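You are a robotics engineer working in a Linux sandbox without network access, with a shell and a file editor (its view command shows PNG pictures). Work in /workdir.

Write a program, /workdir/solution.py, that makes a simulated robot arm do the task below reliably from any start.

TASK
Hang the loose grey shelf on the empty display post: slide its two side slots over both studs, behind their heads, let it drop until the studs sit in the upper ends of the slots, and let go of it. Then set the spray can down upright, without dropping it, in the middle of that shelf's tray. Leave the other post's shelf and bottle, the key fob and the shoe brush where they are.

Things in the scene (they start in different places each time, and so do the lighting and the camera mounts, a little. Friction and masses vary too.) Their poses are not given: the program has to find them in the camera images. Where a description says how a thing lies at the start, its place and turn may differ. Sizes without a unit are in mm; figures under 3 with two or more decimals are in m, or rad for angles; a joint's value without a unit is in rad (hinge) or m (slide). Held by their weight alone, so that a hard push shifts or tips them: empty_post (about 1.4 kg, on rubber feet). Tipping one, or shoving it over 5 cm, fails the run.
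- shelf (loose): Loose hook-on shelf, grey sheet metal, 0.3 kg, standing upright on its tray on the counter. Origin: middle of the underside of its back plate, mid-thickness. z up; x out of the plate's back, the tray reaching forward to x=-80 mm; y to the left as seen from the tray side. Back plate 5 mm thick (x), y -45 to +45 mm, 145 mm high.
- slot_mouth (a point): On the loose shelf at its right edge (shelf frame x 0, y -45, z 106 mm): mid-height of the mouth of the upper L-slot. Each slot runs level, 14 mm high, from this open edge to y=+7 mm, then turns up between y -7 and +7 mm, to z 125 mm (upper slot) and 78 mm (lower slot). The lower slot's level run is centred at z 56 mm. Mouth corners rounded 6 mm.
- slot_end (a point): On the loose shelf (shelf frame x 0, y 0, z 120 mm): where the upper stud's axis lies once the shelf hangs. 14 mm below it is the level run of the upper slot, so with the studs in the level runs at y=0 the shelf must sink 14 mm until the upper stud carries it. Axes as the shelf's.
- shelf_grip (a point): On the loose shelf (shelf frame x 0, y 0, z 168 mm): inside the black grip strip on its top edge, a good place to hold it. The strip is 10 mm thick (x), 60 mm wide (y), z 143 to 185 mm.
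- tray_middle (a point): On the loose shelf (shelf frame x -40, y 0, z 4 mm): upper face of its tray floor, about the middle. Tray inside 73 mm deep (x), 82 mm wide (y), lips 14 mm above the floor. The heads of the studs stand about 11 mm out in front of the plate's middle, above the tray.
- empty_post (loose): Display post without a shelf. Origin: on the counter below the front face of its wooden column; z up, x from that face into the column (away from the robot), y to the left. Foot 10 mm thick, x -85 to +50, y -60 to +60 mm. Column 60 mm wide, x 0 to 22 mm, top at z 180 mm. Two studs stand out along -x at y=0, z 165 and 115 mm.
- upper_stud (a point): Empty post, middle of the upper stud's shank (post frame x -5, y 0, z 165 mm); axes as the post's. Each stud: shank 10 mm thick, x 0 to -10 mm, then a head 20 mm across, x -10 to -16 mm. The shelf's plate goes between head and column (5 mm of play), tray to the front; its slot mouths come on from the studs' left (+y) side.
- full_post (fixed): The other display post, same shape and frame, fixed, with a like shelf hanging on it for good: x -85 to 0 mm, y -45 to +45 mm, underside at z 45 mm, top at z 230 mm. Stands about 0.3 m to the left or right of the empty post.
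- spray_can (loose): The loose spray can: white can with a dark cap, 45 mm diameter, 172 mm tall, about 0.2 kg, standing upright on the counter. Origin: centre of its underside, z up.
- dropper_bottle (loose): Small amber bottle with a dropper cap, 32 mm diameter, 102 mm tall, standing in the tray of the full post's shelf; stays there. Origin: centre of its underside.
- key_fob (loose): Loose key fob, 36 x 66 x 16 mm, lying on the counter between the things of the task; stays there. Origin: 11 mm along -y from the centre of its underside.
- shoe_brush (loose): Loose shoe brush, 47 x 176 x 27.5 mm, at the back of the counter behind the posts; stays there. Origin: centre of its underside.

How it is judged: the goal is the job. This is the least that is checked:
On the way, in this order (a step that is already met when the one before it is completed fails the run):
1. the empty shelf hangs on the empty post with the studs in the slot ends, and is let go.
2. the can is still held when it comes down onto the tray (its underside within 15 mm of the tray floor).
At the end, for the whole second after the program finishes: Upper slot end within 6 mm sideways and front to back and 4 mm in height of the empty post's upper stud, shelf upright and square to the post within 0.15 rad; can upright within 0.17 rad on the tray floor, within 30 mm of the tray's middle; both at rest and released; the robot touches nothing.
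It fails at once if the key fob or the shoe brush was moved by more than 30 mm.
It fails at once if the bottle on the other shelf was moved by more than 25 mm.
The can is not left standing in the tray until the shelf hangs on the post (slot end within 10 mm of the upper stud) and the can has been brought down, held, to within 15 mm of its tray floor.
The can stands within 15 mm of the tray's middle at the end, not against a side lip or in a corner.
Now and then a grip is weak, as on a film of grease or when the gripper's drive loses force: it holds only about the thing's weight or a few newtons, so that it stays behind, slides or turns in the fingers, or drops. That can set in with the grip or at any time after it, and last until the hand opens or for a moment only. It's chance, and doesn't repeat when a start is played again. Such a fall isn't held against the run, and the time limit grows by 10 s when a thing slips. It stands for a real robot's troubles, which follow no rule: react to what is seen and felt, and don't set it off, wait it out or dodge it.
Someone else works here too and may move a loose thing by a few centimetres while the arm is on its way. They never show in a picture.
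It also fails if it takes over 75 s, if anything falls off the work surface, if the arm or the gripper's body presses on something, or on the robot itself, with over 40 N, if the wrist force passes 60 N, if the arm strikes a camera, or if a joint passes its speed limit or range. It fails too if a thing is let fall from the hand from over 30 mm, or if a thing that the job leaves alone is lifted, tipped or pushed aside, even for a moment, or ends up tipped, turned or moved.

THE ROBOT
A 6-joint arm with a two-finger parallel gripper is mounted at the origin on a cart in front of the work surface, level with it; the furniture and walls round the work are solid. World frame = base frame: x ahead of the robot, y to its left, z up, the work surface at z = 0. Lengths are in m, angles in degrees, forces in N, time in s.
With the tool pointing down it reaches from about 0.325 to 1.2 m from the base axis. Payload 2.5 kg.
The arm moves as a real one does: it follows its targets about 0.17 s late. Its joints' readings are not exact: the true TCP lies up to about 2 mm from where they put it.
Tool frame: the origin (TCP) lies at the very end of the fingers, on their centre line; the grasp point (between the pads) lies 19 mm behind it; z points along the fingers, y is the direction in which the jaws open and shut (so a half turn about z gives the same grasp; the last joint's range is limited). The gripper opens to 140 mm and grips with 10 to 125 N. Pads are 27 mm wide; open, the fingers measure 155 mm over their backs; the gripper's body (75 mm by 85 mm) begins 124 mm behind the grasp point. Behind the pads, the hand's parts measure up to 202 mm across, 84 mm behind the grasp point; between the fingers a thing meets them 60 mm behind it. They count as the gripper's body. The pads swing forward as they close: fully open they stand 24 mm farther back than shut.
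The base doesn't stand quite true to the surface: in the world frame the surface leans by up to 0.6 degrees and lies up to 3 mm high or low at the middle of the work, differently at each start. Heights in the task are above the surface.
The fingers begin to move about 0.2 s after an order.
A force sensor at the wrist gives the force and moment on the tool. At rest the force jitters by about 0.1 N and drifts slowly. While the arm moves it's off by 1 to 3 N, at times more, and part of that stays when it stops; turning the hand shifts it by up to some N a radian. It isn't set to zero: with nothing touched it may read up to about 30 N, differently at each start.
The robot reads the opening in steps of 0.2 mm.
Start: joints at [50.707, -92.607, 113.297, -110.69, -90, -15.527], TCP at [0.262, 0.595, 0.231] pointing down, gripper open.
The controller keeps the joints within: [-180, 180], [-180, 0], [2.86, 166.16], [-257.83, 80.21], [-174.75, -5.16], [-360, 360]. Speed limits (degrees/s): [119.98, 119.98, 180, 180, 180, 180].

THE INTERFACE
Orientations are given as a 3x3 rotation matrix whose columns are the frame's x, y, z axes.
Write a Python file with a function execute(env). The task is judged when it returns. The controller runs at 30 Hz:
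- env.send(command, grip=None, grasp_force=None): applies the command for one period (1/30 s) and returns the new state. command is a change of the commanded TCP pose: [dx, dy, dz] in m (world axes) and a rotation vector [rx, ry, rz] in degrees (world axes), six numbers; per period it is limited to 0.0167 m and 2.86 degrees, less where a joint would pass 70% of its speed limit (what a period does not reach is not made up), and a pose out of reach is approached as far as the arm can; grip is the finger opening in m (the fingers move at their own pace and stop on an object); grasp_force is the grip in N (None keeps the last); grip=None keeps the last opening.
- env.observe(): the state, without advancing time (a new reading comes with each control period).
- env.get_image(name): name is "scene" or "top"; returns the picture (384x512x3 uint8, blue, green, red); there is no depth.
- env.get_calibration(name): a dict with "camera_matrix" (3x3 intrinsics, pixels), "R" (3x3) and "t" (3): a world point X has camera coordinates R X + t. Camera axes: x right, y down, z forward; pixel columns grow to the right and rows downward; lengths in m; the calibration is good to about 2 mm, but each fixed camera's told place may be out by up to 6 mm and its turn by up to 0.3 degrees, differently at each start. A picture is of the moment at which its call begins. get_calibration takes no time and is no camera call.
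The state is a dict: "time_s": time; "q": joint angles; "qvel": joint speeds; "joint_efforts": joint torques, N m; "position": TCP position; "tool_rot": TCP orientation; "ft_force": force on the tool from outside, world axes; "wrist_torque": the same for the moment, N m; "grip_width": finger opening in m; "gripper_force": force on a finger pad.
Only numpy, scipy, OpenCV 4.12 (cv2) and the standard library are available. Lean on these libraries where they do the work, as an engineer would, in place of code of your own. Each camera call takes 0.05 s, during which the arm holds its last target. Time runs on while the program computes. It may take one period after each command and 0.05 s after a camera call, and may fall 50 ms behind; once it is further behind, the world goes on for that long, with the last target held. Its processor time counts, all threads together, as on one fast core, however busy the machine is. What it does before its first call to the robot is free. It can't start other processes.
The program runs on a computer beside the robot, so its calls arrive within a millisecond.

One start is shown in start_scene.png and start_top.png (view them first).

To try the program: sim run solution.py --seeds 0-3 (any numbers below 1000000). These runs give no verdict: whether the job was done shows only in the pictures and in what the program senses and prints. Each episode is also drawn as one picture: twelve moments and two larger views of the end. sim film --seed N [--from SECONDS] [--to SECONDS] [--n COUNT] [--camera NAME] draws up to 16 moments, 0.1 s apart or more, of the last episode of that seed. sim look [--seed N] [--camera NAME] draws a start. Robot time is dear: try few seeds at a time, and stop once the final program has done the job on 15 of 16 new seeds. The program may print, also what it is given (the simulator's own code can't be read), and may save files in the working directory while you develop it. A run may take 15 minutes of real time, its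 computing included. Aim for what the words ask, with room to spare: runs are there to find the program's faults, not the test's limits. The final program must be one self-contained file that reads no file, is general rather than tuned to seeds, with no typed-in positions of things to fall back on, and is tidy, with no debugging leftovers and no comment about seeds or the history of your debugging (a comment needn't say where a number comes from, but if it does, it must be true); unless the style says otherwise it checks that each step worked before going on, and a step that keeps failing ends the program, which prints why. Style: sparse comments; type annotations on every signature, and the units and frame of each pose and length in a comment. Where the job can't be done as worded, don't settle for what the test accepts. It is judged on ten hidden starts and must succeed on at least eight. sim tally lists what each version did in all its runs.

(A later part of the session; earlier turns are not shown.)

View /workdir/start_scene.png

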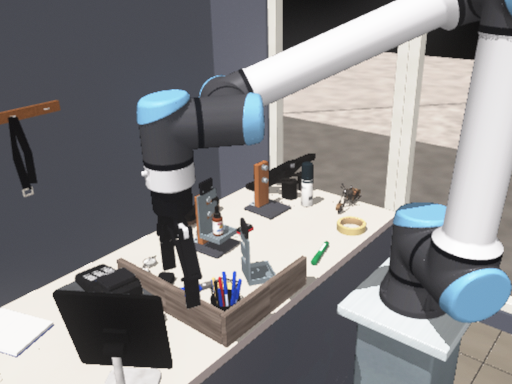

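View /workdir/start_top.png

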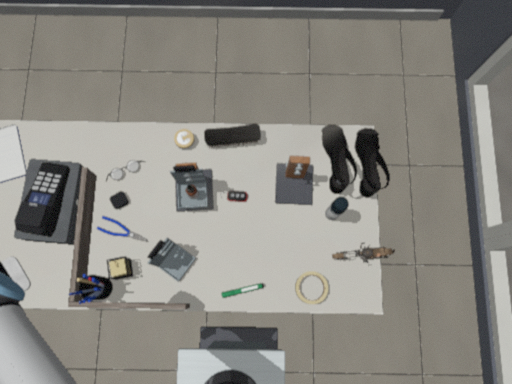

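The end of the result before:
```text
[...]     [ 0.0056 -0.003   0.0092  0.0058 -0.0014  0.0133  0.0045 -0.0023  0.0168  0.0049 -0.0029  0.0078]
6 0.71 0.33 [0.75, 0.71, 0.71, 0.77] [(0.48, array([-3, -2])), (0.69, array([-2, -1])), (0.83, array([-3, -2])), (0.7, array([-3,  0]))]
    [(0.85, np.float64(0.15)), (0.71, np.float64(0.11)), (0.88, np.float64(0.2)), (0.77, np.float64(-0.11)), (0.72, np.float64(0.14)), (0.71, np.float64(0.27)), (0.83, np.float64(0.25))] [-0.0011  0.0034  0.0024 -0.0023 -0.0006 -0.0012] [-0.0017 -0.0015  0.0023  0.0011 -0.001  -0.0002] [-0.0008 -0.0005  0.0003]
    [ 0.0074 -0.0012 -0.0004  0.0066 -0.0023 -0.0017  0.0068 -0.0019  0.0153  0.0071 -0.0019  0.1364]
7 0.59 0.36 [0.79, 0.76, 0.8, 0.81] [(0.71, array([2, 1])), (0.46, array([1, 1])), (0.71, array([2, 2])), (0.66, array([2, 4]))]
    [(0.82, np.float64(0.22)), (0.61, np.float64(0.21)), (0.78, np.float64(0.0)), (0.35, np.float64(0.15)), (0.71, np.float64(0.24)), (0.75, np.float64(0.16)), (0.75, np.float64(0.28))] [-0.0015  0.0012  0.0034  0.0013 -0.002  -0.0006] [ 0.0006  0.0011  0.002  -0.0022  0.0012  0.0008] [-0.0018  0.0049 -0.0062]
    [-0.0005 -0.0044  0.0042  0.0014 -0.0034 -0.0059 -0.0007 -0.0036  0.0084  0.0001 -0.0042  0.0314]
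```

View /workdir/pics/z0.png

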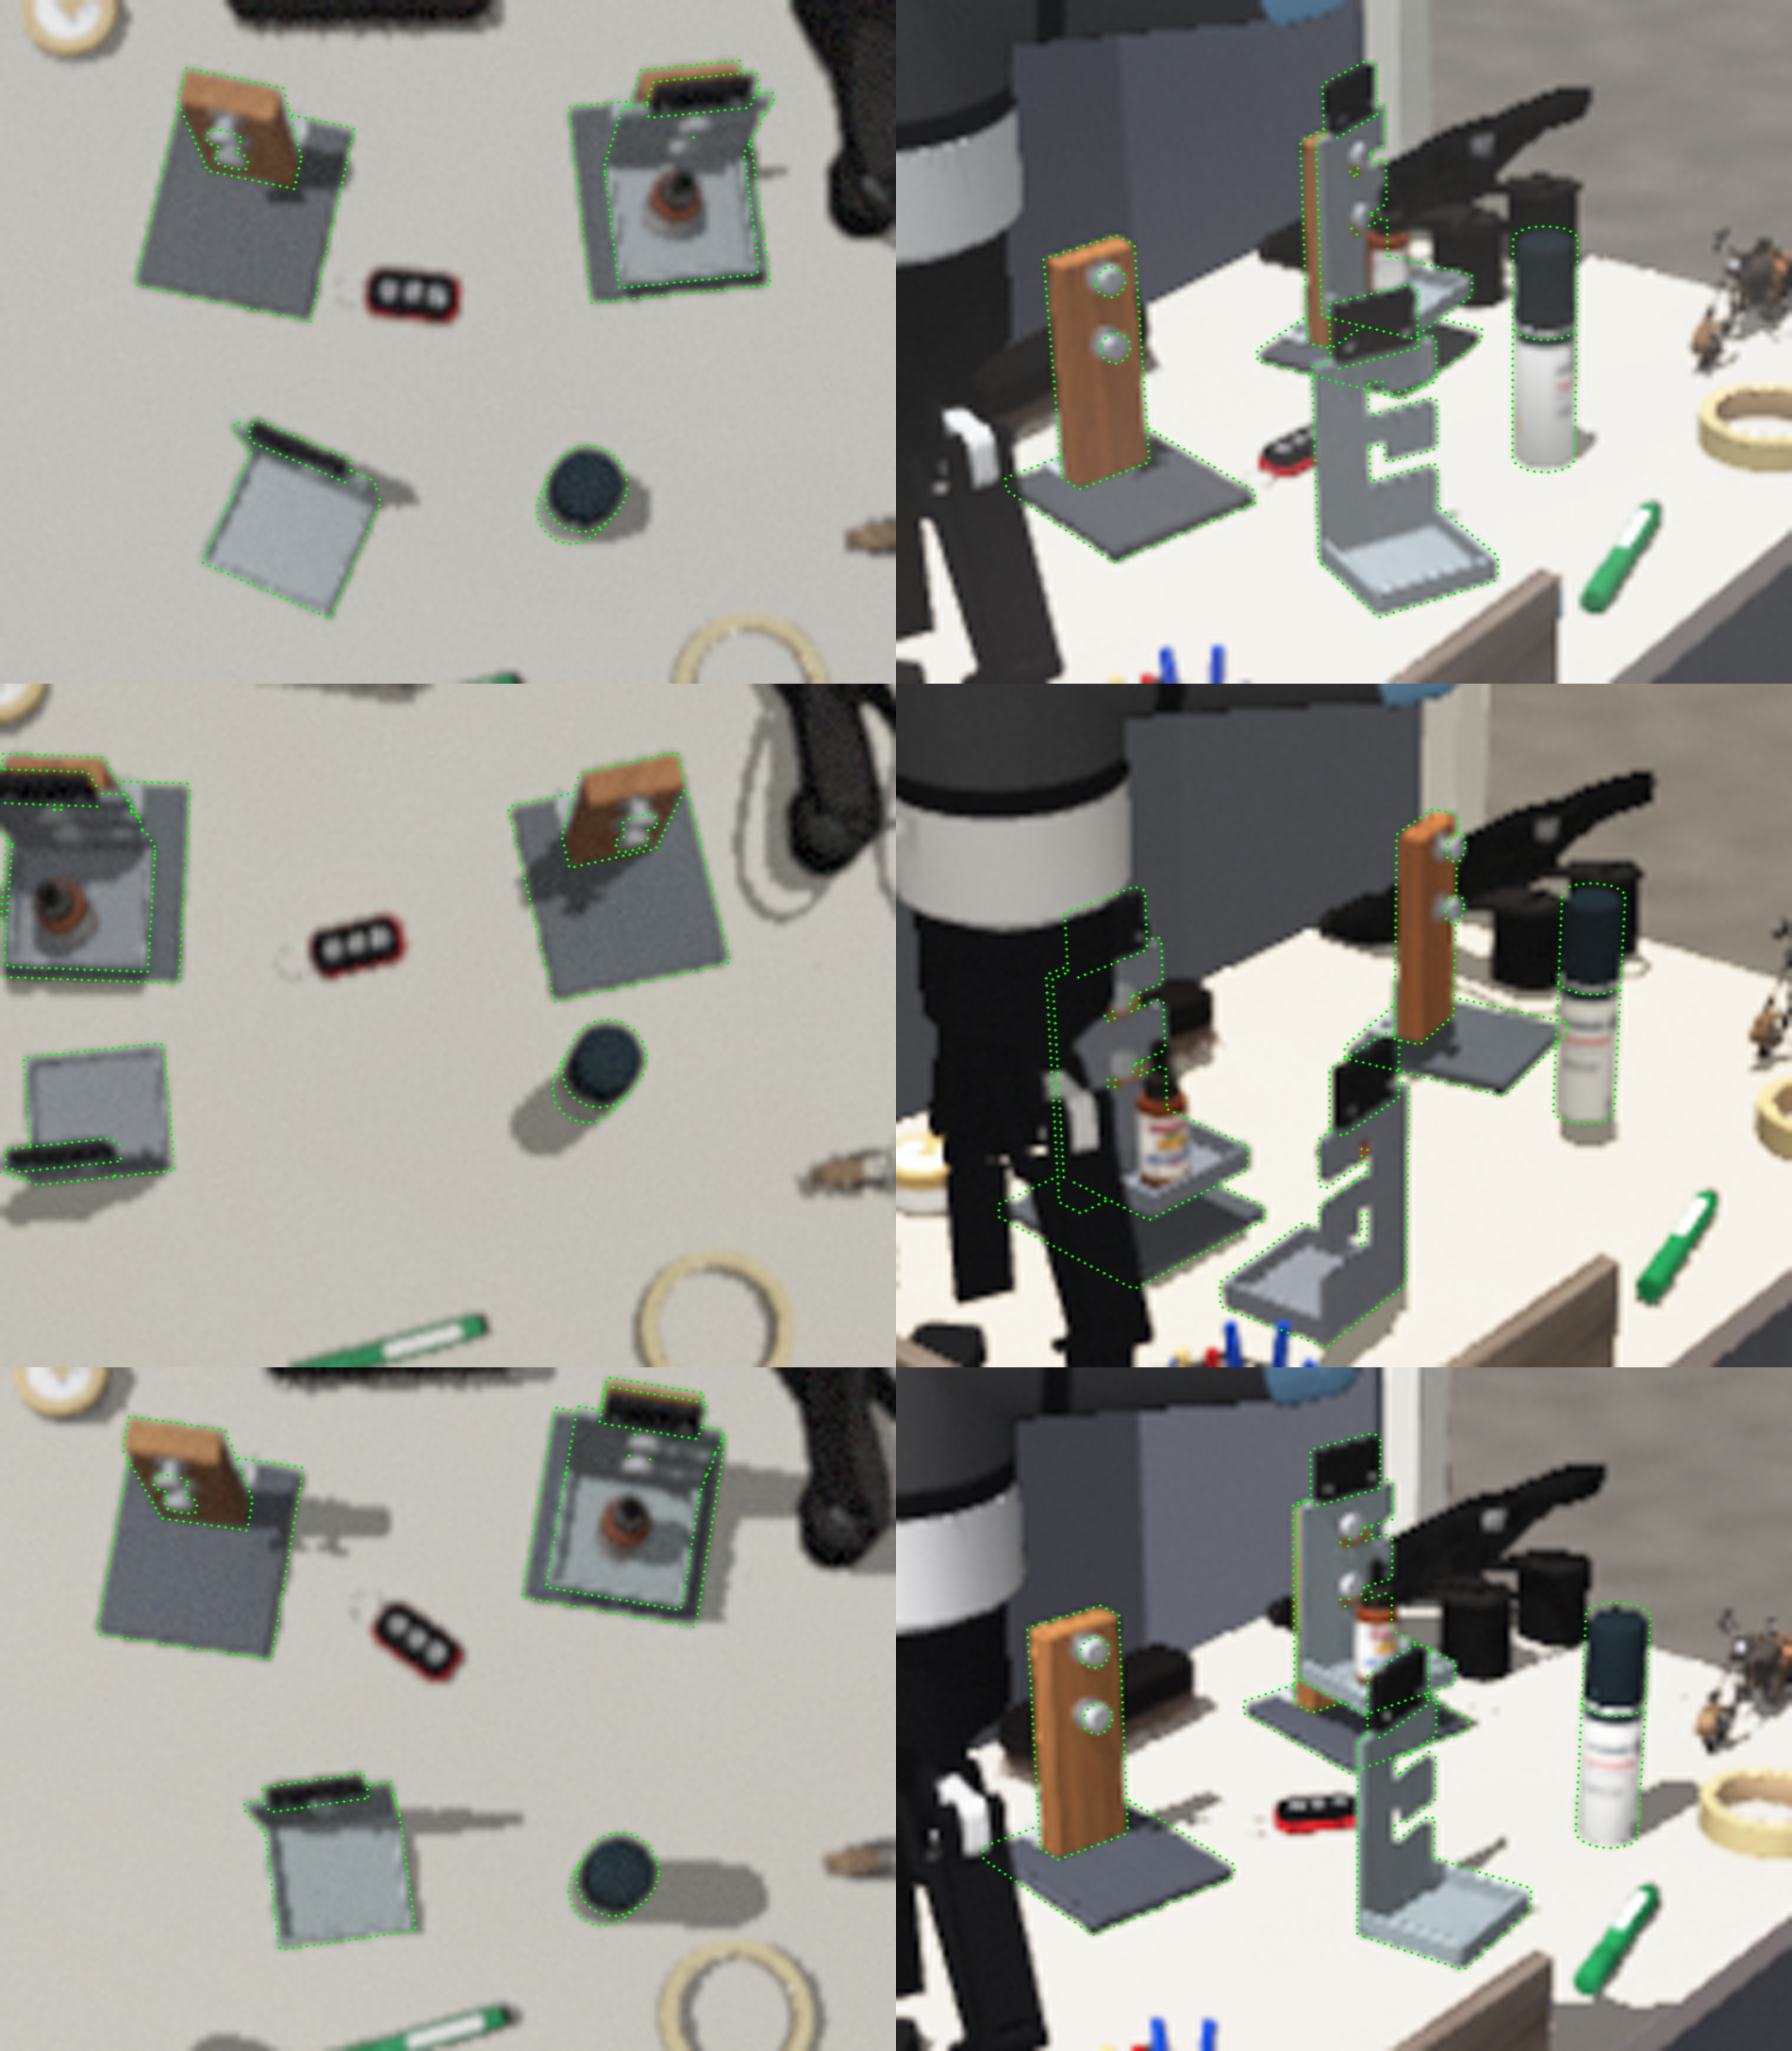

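```bash
cd /workdir; python3 - <<'E'
s=open('vis.py').read()
s=s.replace("self.add(name, np.zeros(6), [0.0035] * 3 + [0.003] * 3)","# shift (m), turn (rad), and the pixels by which the bright counter eats into outlines\n            self.add(name, [0] * 6 + [0.25], [0.0035] * 3 + [0.003] * 3 + [0.2])")
s=s.replace("pose(error[:3], error[3:])","pose(error[:3], error[3:6])")
s=s.replace("- sighting.targets\n","- sighting.targets\n        error -= values[sighting.picture.name][6]\n")
s=s.replace("pixels = camera.project(points) + shift","pixels = camera.project(points) + shift - normals * self.values[sighting.picture.name][6]")
s=s.replace("CAN = [rod(CAP, 22.5, (105, 172)), rod(WHITE, 22.5, (0, 105))]","CAN = [rod(CAP, 21.5, (110, 166)), rod(CAP, 17, (166, 172)), rod(WHITE, 22.5, (0, 110))]")
open('vis.py','w').write(s)
E
OMP_NUM_THREADS=1 python3 t2.py | sed 's/np.float64//g' | awk 'NR%3==2'
cat > rec.py <<'E'

_run = execute
LOG = {'st': [], 'im': [], 'ev': [], 'cal': {}}
class _Rec:
    def __init__(s, env): s.e = env; s.t = 0
    def send(s, c, grip=None, grasp_force=None):
        r = s.e.send(c, grip=grip, grasp_force=grasp_force); s.t = r['time_s']; LOG['st'].append((np.array(c), grip, r)); return r
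    def observe(s): return s.e.observe()
    def get_image(s, n):
        st = s.e.observe(); im = s.e.get_image(n); LOG['im'].append((n, st, im)); return im
    def get_calibration(s, n):
        LOG['cal'][n] = s.e.get_calibration(n); return LOG['cal'][n]
def execute(env):
    import pickle, time, traceback
    try: _run(_Rec(env))
    except Exception: print(traceback.format_exc())
    k = time.time_ns(); print('KEY', k)
    pickle.dump(LOG, open(f'/workdir/data/s{k}.pkl', 'wb'))
E
cat > go.sh <<'E'
#!/bin/bash
# go.sh seeds files...
s=$1; shift; cat "$@" rec.py > dev.py; sim run dev.py --seeds $s > log.txt; grep -v KEY log.txt
python3 - <<'P'
import re,os
for blk in re.split(r'(?=^seed \d+:)',open('log.txt').read(),flags=re.M):
    m=re.search(r'^seed (\d+):.*KEY (\d+)',blk,re.S)
    if m: os.rename(f'data/s{m[2]}.pkl',f'data/r{m[1]}.pkl')
P
E
chmod +x go.sh
cat > exp1.py <<'E'

DOWN = np.array([[0,1,0,0],[1,0,0,0],[0,0,-1,0],[0,0,0,1.]])
def execute(env):
    st=env.observe()
    def tcp(s):
        T=np.eye(4);T[:3,:3]=s['tool_rot'];T[:3,3]=s['position'];return T
    cmd=[tcp(st)]
    def step(T,**k):
        c=np.r_[T[:3,3]-cmd[0][:3,3],np.degrees(rotvec_of(T@inv(cmd[0])))];cmd[0]=T
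        return env.send(c,**k)
    def wait(t,**k):
        for _ in range(int(t*30)): s=step(cmd[0],**k)
        return s
    def move(T,v=.25,w=1.0,smooth=True,stop=None,**k):
        A=cmd[0];d=T[:3,3]-A[:3,3];r=rotvec_of(T@inv(A))
        n=int(np.ceil(30*max(np.linalg.norm(d)/v,np.linalg.norm(r)/w,.3)*(1.5 if smooth else 1)))
        for i in range(1,n+1):
            u=i/n
            if smooth:u=u*u*(3-2*u)
            X=pose((0,0,0),r*u)@A;X[:3,3]=A[:3,3]+d*u;s=step(X,**k)
            if stop and stop(s): return True
    def mark(m): print(m,round(env.observe()['time_s'],2),(tcp(env.observe())[:3,3]-cmd[0][:3,3]).round(4),env.observe()['ft_force'].round(2),env.observe()['grip_width']); LOG['ev'].append((env.observe()['time_s'],m))
    def cam(c):
        f=np.eye(4); f[:3,:3]=c['R']; f[:3,3]=c['t']; return Camera(c['camera_matrix'],f)
    W=World({n:cam(env.get_calibration(n)) for n in('top','scene')}); c=W.camera('top')
    snap=lambda:(env.get_image('top'),env.get_image('scene'))
    a,b=snap()
    P=Picture('top',a,c); S=Picture('scene',b,W.camera('scene'))
    post=search(P,c,POST,WOOD,3,(0.005,0,.15),yaws(-30,31,7.5),10)
    tk=[apply(post[1],(-.02,0,0))]
    full=search(P,c,FULL_POST,METAL,8,(-0.04,0,.05),yaws(-30,31,7.5),14,tk)
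    tk.append(apply(full[1],(-.02,0,0)))
    sh=search(P,c,SHELF,METAL,6,(-0.04,0,.01),yaws(0,360,10),9,tk)
    can=search(P,c,CAN,CAP,3,(0,0,.16),yaws(0,1,1),5,tk)
    items=[(POST,post),(FULL_POST,full),(SHELF,sh),(CAN,can)]
    ks=[W.add_standing('o',q[1]) for m,q in items]
    W.absorb([W.sight_standing(P,m,k) for (m,q),k in zip(items,ks)],keys=ks)
    ss=[W.sight_standing(S,m,k) for (m,q),k in zip(items,ks)]
    sc=[W.shift_of(s,9) for s in ss]
    good=[(s,q[1]) for s,q in zip(ss,sc) if q[0]>.55]
    W.absorb([g[0] for g in good],[g[1] for g in good]);mark('seen')
    G=pose((0,0,.147))@DOWN
    Sh=W.standing(ks[2]);Po=W.standing(ks[0])
    move(pose((0.42,0.3,0.27),(-.5,0,0))@flat_pose(0,0,0)@DOWN,grip=.06);wait(.5);snap();mark('tilt')
    move(pose((0,0,.08))@Sh@G,grip=.06);wait(.5);snap();mark('hover')
    move(Sh@G,.1);wait(.5);snap();mark('down')
    wait(1.5,grip=0,grasp_force=60);snap();mark('closed')
    move(pose((0,0,.03))@Sh@G,.1);wait(.7);snap();mark('lifted')
    move(Po@pose((-.04,.066,.059))@G,.15);wait(1);snap();mark('pre')
    for v in (.005,.015,.04):
        for d in ((-1,0,0),(0,1,0),(0,0,1)):
            A=cmd[0];move(pose(np.array(d)*v*.8)@A,v,smooth=False);wait(.3);move(A,v,smooth=False);wait(.3)
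        mark('wiggle')
    f0=np.mean([wait(.04)['ft_force'] for _ in range(8)],0)
    hit=move(Po@pose((.008,.066,.059))@G,.008,smooth=False,stop=lambda s:(s['ft_force']-f0)[0]<-2.5);mark(f'hit {hit}')
    wait(.7);snap();mark('rest');print(apply(inv(Po),cmd[0][:3,3]))
    move(pose((-.01,0,0))@cmd[0],.01,smooth=False);wait(.4);mark('back')
E
./go.sh 0 vis.py exp1.py
```

```text
    [(0.94, (-0.06)), (0.87, (0.1)), (0.88, (-0.12)), (0.91, (0.05)), (0.89, (0.09)), (0.78, (-0.02)), (0.91, (-0.0)), (0.91, (-0.09))] [-0.0015 -0.0017 -0.0015  0.0017 -0.0007 -0.0003  0.3092] [ 0.0021  0.0001  0.0004 -0.0028  0.0024  0.0012  0.3491] [0.0005 0.0056 0.0015]
    [(0.87, (-0.07)), (0.79, (0.06)), (0.87, (0.02)), (0.97, (0.07)), (0.84, (0.03)), (0.94, (0.03)), (0.76, (-0.01))] [ 0.0003  0.0005 -0.     -0.001   0.0002  0.0003  0.3839] [-0.0006  0.0001  0.0002 -0.001  -0.0007 -0.0007  0.4484] [-0.0001  0.0012  0.0045]
    [(0.89, (-0.09)), (0.78, (0.01)), (0.9, (0.17)), (0.93, (-0.0)), (0.91, (0.08)), (0.83, (-0.08)), (0.79, (0.03)), (0.91, (-0.04))] [ 0.0006 -0.0009 -0.0011  0.0008  0.0004 -0.0014  0.3258] [ 0.0002  0.0029  0.0003 -0.0043  0.0006  0.0025  0.3356] [-0.0005  0.005  -0.0033]
    [(0.97, (-0.02)), (0.74, (0.08)), (0.88, (-0.08)), (0.81, (0.08)), (0.83, (0.07)), (0.86, (-0.02)), (0.91, (0.01))] [ 0.0021  0.0008  0.0011  0.0003  0.0021 -0.0017  0.3575] [-0.0019  0.0001 -0.0013  0.0009 -0.0013  0.0017  0.4144] [-0.0003 -0.0014 -0.0076]
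    [(0.86, (0.02)), (0.79, (-0.0)), (0.88, (-0.07)), (0.92, (0.06)), (0.73, (0.04)), (0.93, (0.04)), (0.82, (-0.11))] [ 0.0004  0.0011  0.0009 -0.0004  0.0009  0.0015  0.3297] [-0.0009 -0.0017 -0.0005  0.0014 -0.0018 -0.0026  0.4265] [ 0.0002 -0.0028  0.0041]
    [(0.93, (-0.11)), (0.72, (0.16)), (0.85, (-0.1)), (0.96, (0.02)), (0.77, (0.0)), (0.83, (0.08)), (0.91, (-0.04))] [ 0.0008  0.0012  0.0008 -0.0009  0.0008  0.0003  0.4617] [-0.0013 -0.0012 -0.0004  0.0005 -0.0022  0.0006  0.4097] [ 0.0001  0.0035 -0.0008]
    [(0.88, (-0.0)), (0.73, (-0.02)), (0.89, (0.04)), (0.78, (-0.03)), (0.75, (0.03)), (0.9, (0.01)), (0.93, (-0.03))] [ 0.0005  0.0017 -0.0008 -0.0012  0.0009 -0.0008  0.2438] [-0.0019 -0.0021 -0.0001  0.001  -0.0012 -0.0007  0.3487] [ 0.0008 -0.0002  0.0039]
    [(0.92, (-0.01)), (0.77, (0.13)), (0.91, (-0.2)), (0.88, (-0.01)), (0.85, (0.03)), (0.82, (0.03)), (0.92, (-0.04))] [ 0.0004 -0.0004 -0.0001  0.0022 -0.0007 -0.0015  0.3393] [ 0.0001  0.001  -0.0003 -0.002   0.0015  0.0011  0.3466] [-0.0002  0.0047 -0.0047]
seed 0: ran (42.53 s, 0.63 s of it while the program computed)
  peaks (forces smoothed over 0.04 s; joint_speed as a share of its limit): {'wrist_N': 4.97, 'joint_speed': 0.39}
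  printed:
    seen 0.73 [-0.  0.  0.] [  3.84   7.59 -12.72] 0.13991900000000002
    tilt 3.37 [-0.  0.  0.] [  3.06   7.18 -13.69] 0.059998
    hover 5.6 [-0.  0.  0.] [  3.78   7.54 -12.76] 0.059998
    down 7.43 [0. 0. 0.] [  3.85   7.64 -12.65] 0.059998
    closed 9.03 [ 0.0002 -0.0001  0.0002] [  4.44   7.18 -11.09] 0.008244
    lifted 10.3 [-0.0002  0.0001 -0.0003] [  3.88   7.47 -15.92] 0.008244
    pre 13.57 [-0.0003  0.     -0.0003] [  3.38   7.69 -15.99] 0.008244
    wiggle 20.37 [-0.0002  0.     -0.0003] [  3.42   7.62 -15.86] 0.008244
    wiggle 27.17 [-0.0002  0.0001 -0.0002] [  3.45   7.64 -16.04] 0.008244
    wiggle 33.83 [-0.0003  0.     -0.0001] [  3.69   7.7  -15.99] 0.008244
    hit True 39.0 [-0.0016  0.0003 -0.0004] [  0.92   8.39 -15.36] 0.008244
    rest 39.8 [-0.0007  0.0001 -0.0006] [ -0.5    8.76 -15.02] 0.008244
    [-0.0008  0.066   0.206 ]
    back 41.23 [-0.0002  0.     -0.0003] [  3.47   7.65 -16.  ] 0.008244
seed 0 drawn, picture: /workdir/pics/film_11_0.png
1 run
```

```bash
cd /workdir; cat > plot.py <<'E'
import pickle,cv2,numpy as np,sys
def plot(series,t,ev,name,t0=None,t1=None):
    t0=t[0] if t0 is None else t0; t1=t[-1] if t1 is None else t1
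    m=(t>=t0)&(t<=t1);H=250;Wd=1800;rows=[]
    for lab,Y in series:
        Y=np.array(Y).reshape(len(t),-1)[m]; im=np.full((H,Wd,3),255,np.uint8);lo,hi=Y.min(),Y.max()+1e-9
        X=lambda tt:(60+(tt-t0)/(t1-t0)*(Wd-70))
        for s in range(int(t0)+1,int(t1)+1): cv2.line(im,(int(X(s)),0),(int(X(s)),H),(230,230,230));cv2.putText(im,str(s),(int(X(s)),H-2),0,.35,(0,0,0))
        for v in np.linspace(lo,hi,6):
            y=int(H-15-(v-lo)/(hi-lo)*(H-30));cv2.line(im,(60,y),(Wd,y),(230,230,230));cv2.putText(im,f'{v:.3g}',(0,y+4),0,.4,(0,0,0))
        for k in range(Y.shape[1]):
            cv2.polylines(im,[np.c_[X(t[m]),H-15-(Y[:,k]-lo)/(hi-lo)*(H-30)].astype(np.int32)],False,[(0,0,220),(0,150,0),(220,0,0)][k],1,cv2.LINE_AA)
        cv2.putText(im,lab,(70,14),0,.5,(0,0,0));rows.append(im)
    cv2.imwrite(name,np.vstack(rows))
if __name__=='__main__':
    L=pickle.load(open(f'data/r{sys.argv[1]}.pkl','rb'));S=[s[2] for s in L['st']];g=lambda k:np.array([s[k] for s in S])
    t=g('time_s');a=[float(x) for x in sys.argv[2:]] or [t[0],t[-1]]; i=np.searchsorted(t,a[0])
    plot([('F',g('ft_force')-g('ft_force')[i]),('M',g('wrist_torque')-g('wrist_torque')[i]),('pos',g('position')-g('position')[i]),('width',g('grip_width')),('gf',g('gripper_force'))],t,[], 'pics/p.png',*a)
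E
python3 plot.py 0; cat > ims.py <<'E'
import pickle,cv2,numpy as np,sys
L=pickle.load(open(f'data/r{sys.argv[1]}.pkl','rb'));o=[]
print([(i,n,round(s['time_s'],1)) for i,(n,s,im) in enumerate(L['im'])])
idx=[int(x) for x in sys.argv[2:]] or range(len(L['im']))
for i in idx:
    n,s,im=L['im'][i];c=cv2.resize(im[100:300,125:350],None,fx=2,fy=2,interpolation=cv2.INTER_CUBIC);cv2.putText(c,f"{i} {s['time_s']:.1f}",(5,20),0,.6,(0,255,255),2);o.append(c)
while len(o)%4:o.append(o[0]*0)
cv2.imwrite('pics/i.png',np.vstack([np.hstack(o[i:i+4]) for i in range(0,len(o),4)]))
E
python3 ims.py 0
```

View /workdir/pics/p.png

View /workdir/pics/i.png

```text
[(0, 'top', 0.0), (1, 'scene', 0.1), (2, 'top', 3.3), (3, 'scene', 3.3), (4, 'top', 5.5), (5, 'scene', 5.5), (6, 'top', 7.3), (7, 'scene', 7.4), (8, 'top', 8.9), (9, 'scene', 9.0), (10, 'top', 10.2), (11, 'scene', 10.2), (12, 'top', 13.5), (13, 'scene', 13.5), (14, 'top', 39.7), (15, 'scene', 39.8)]
```

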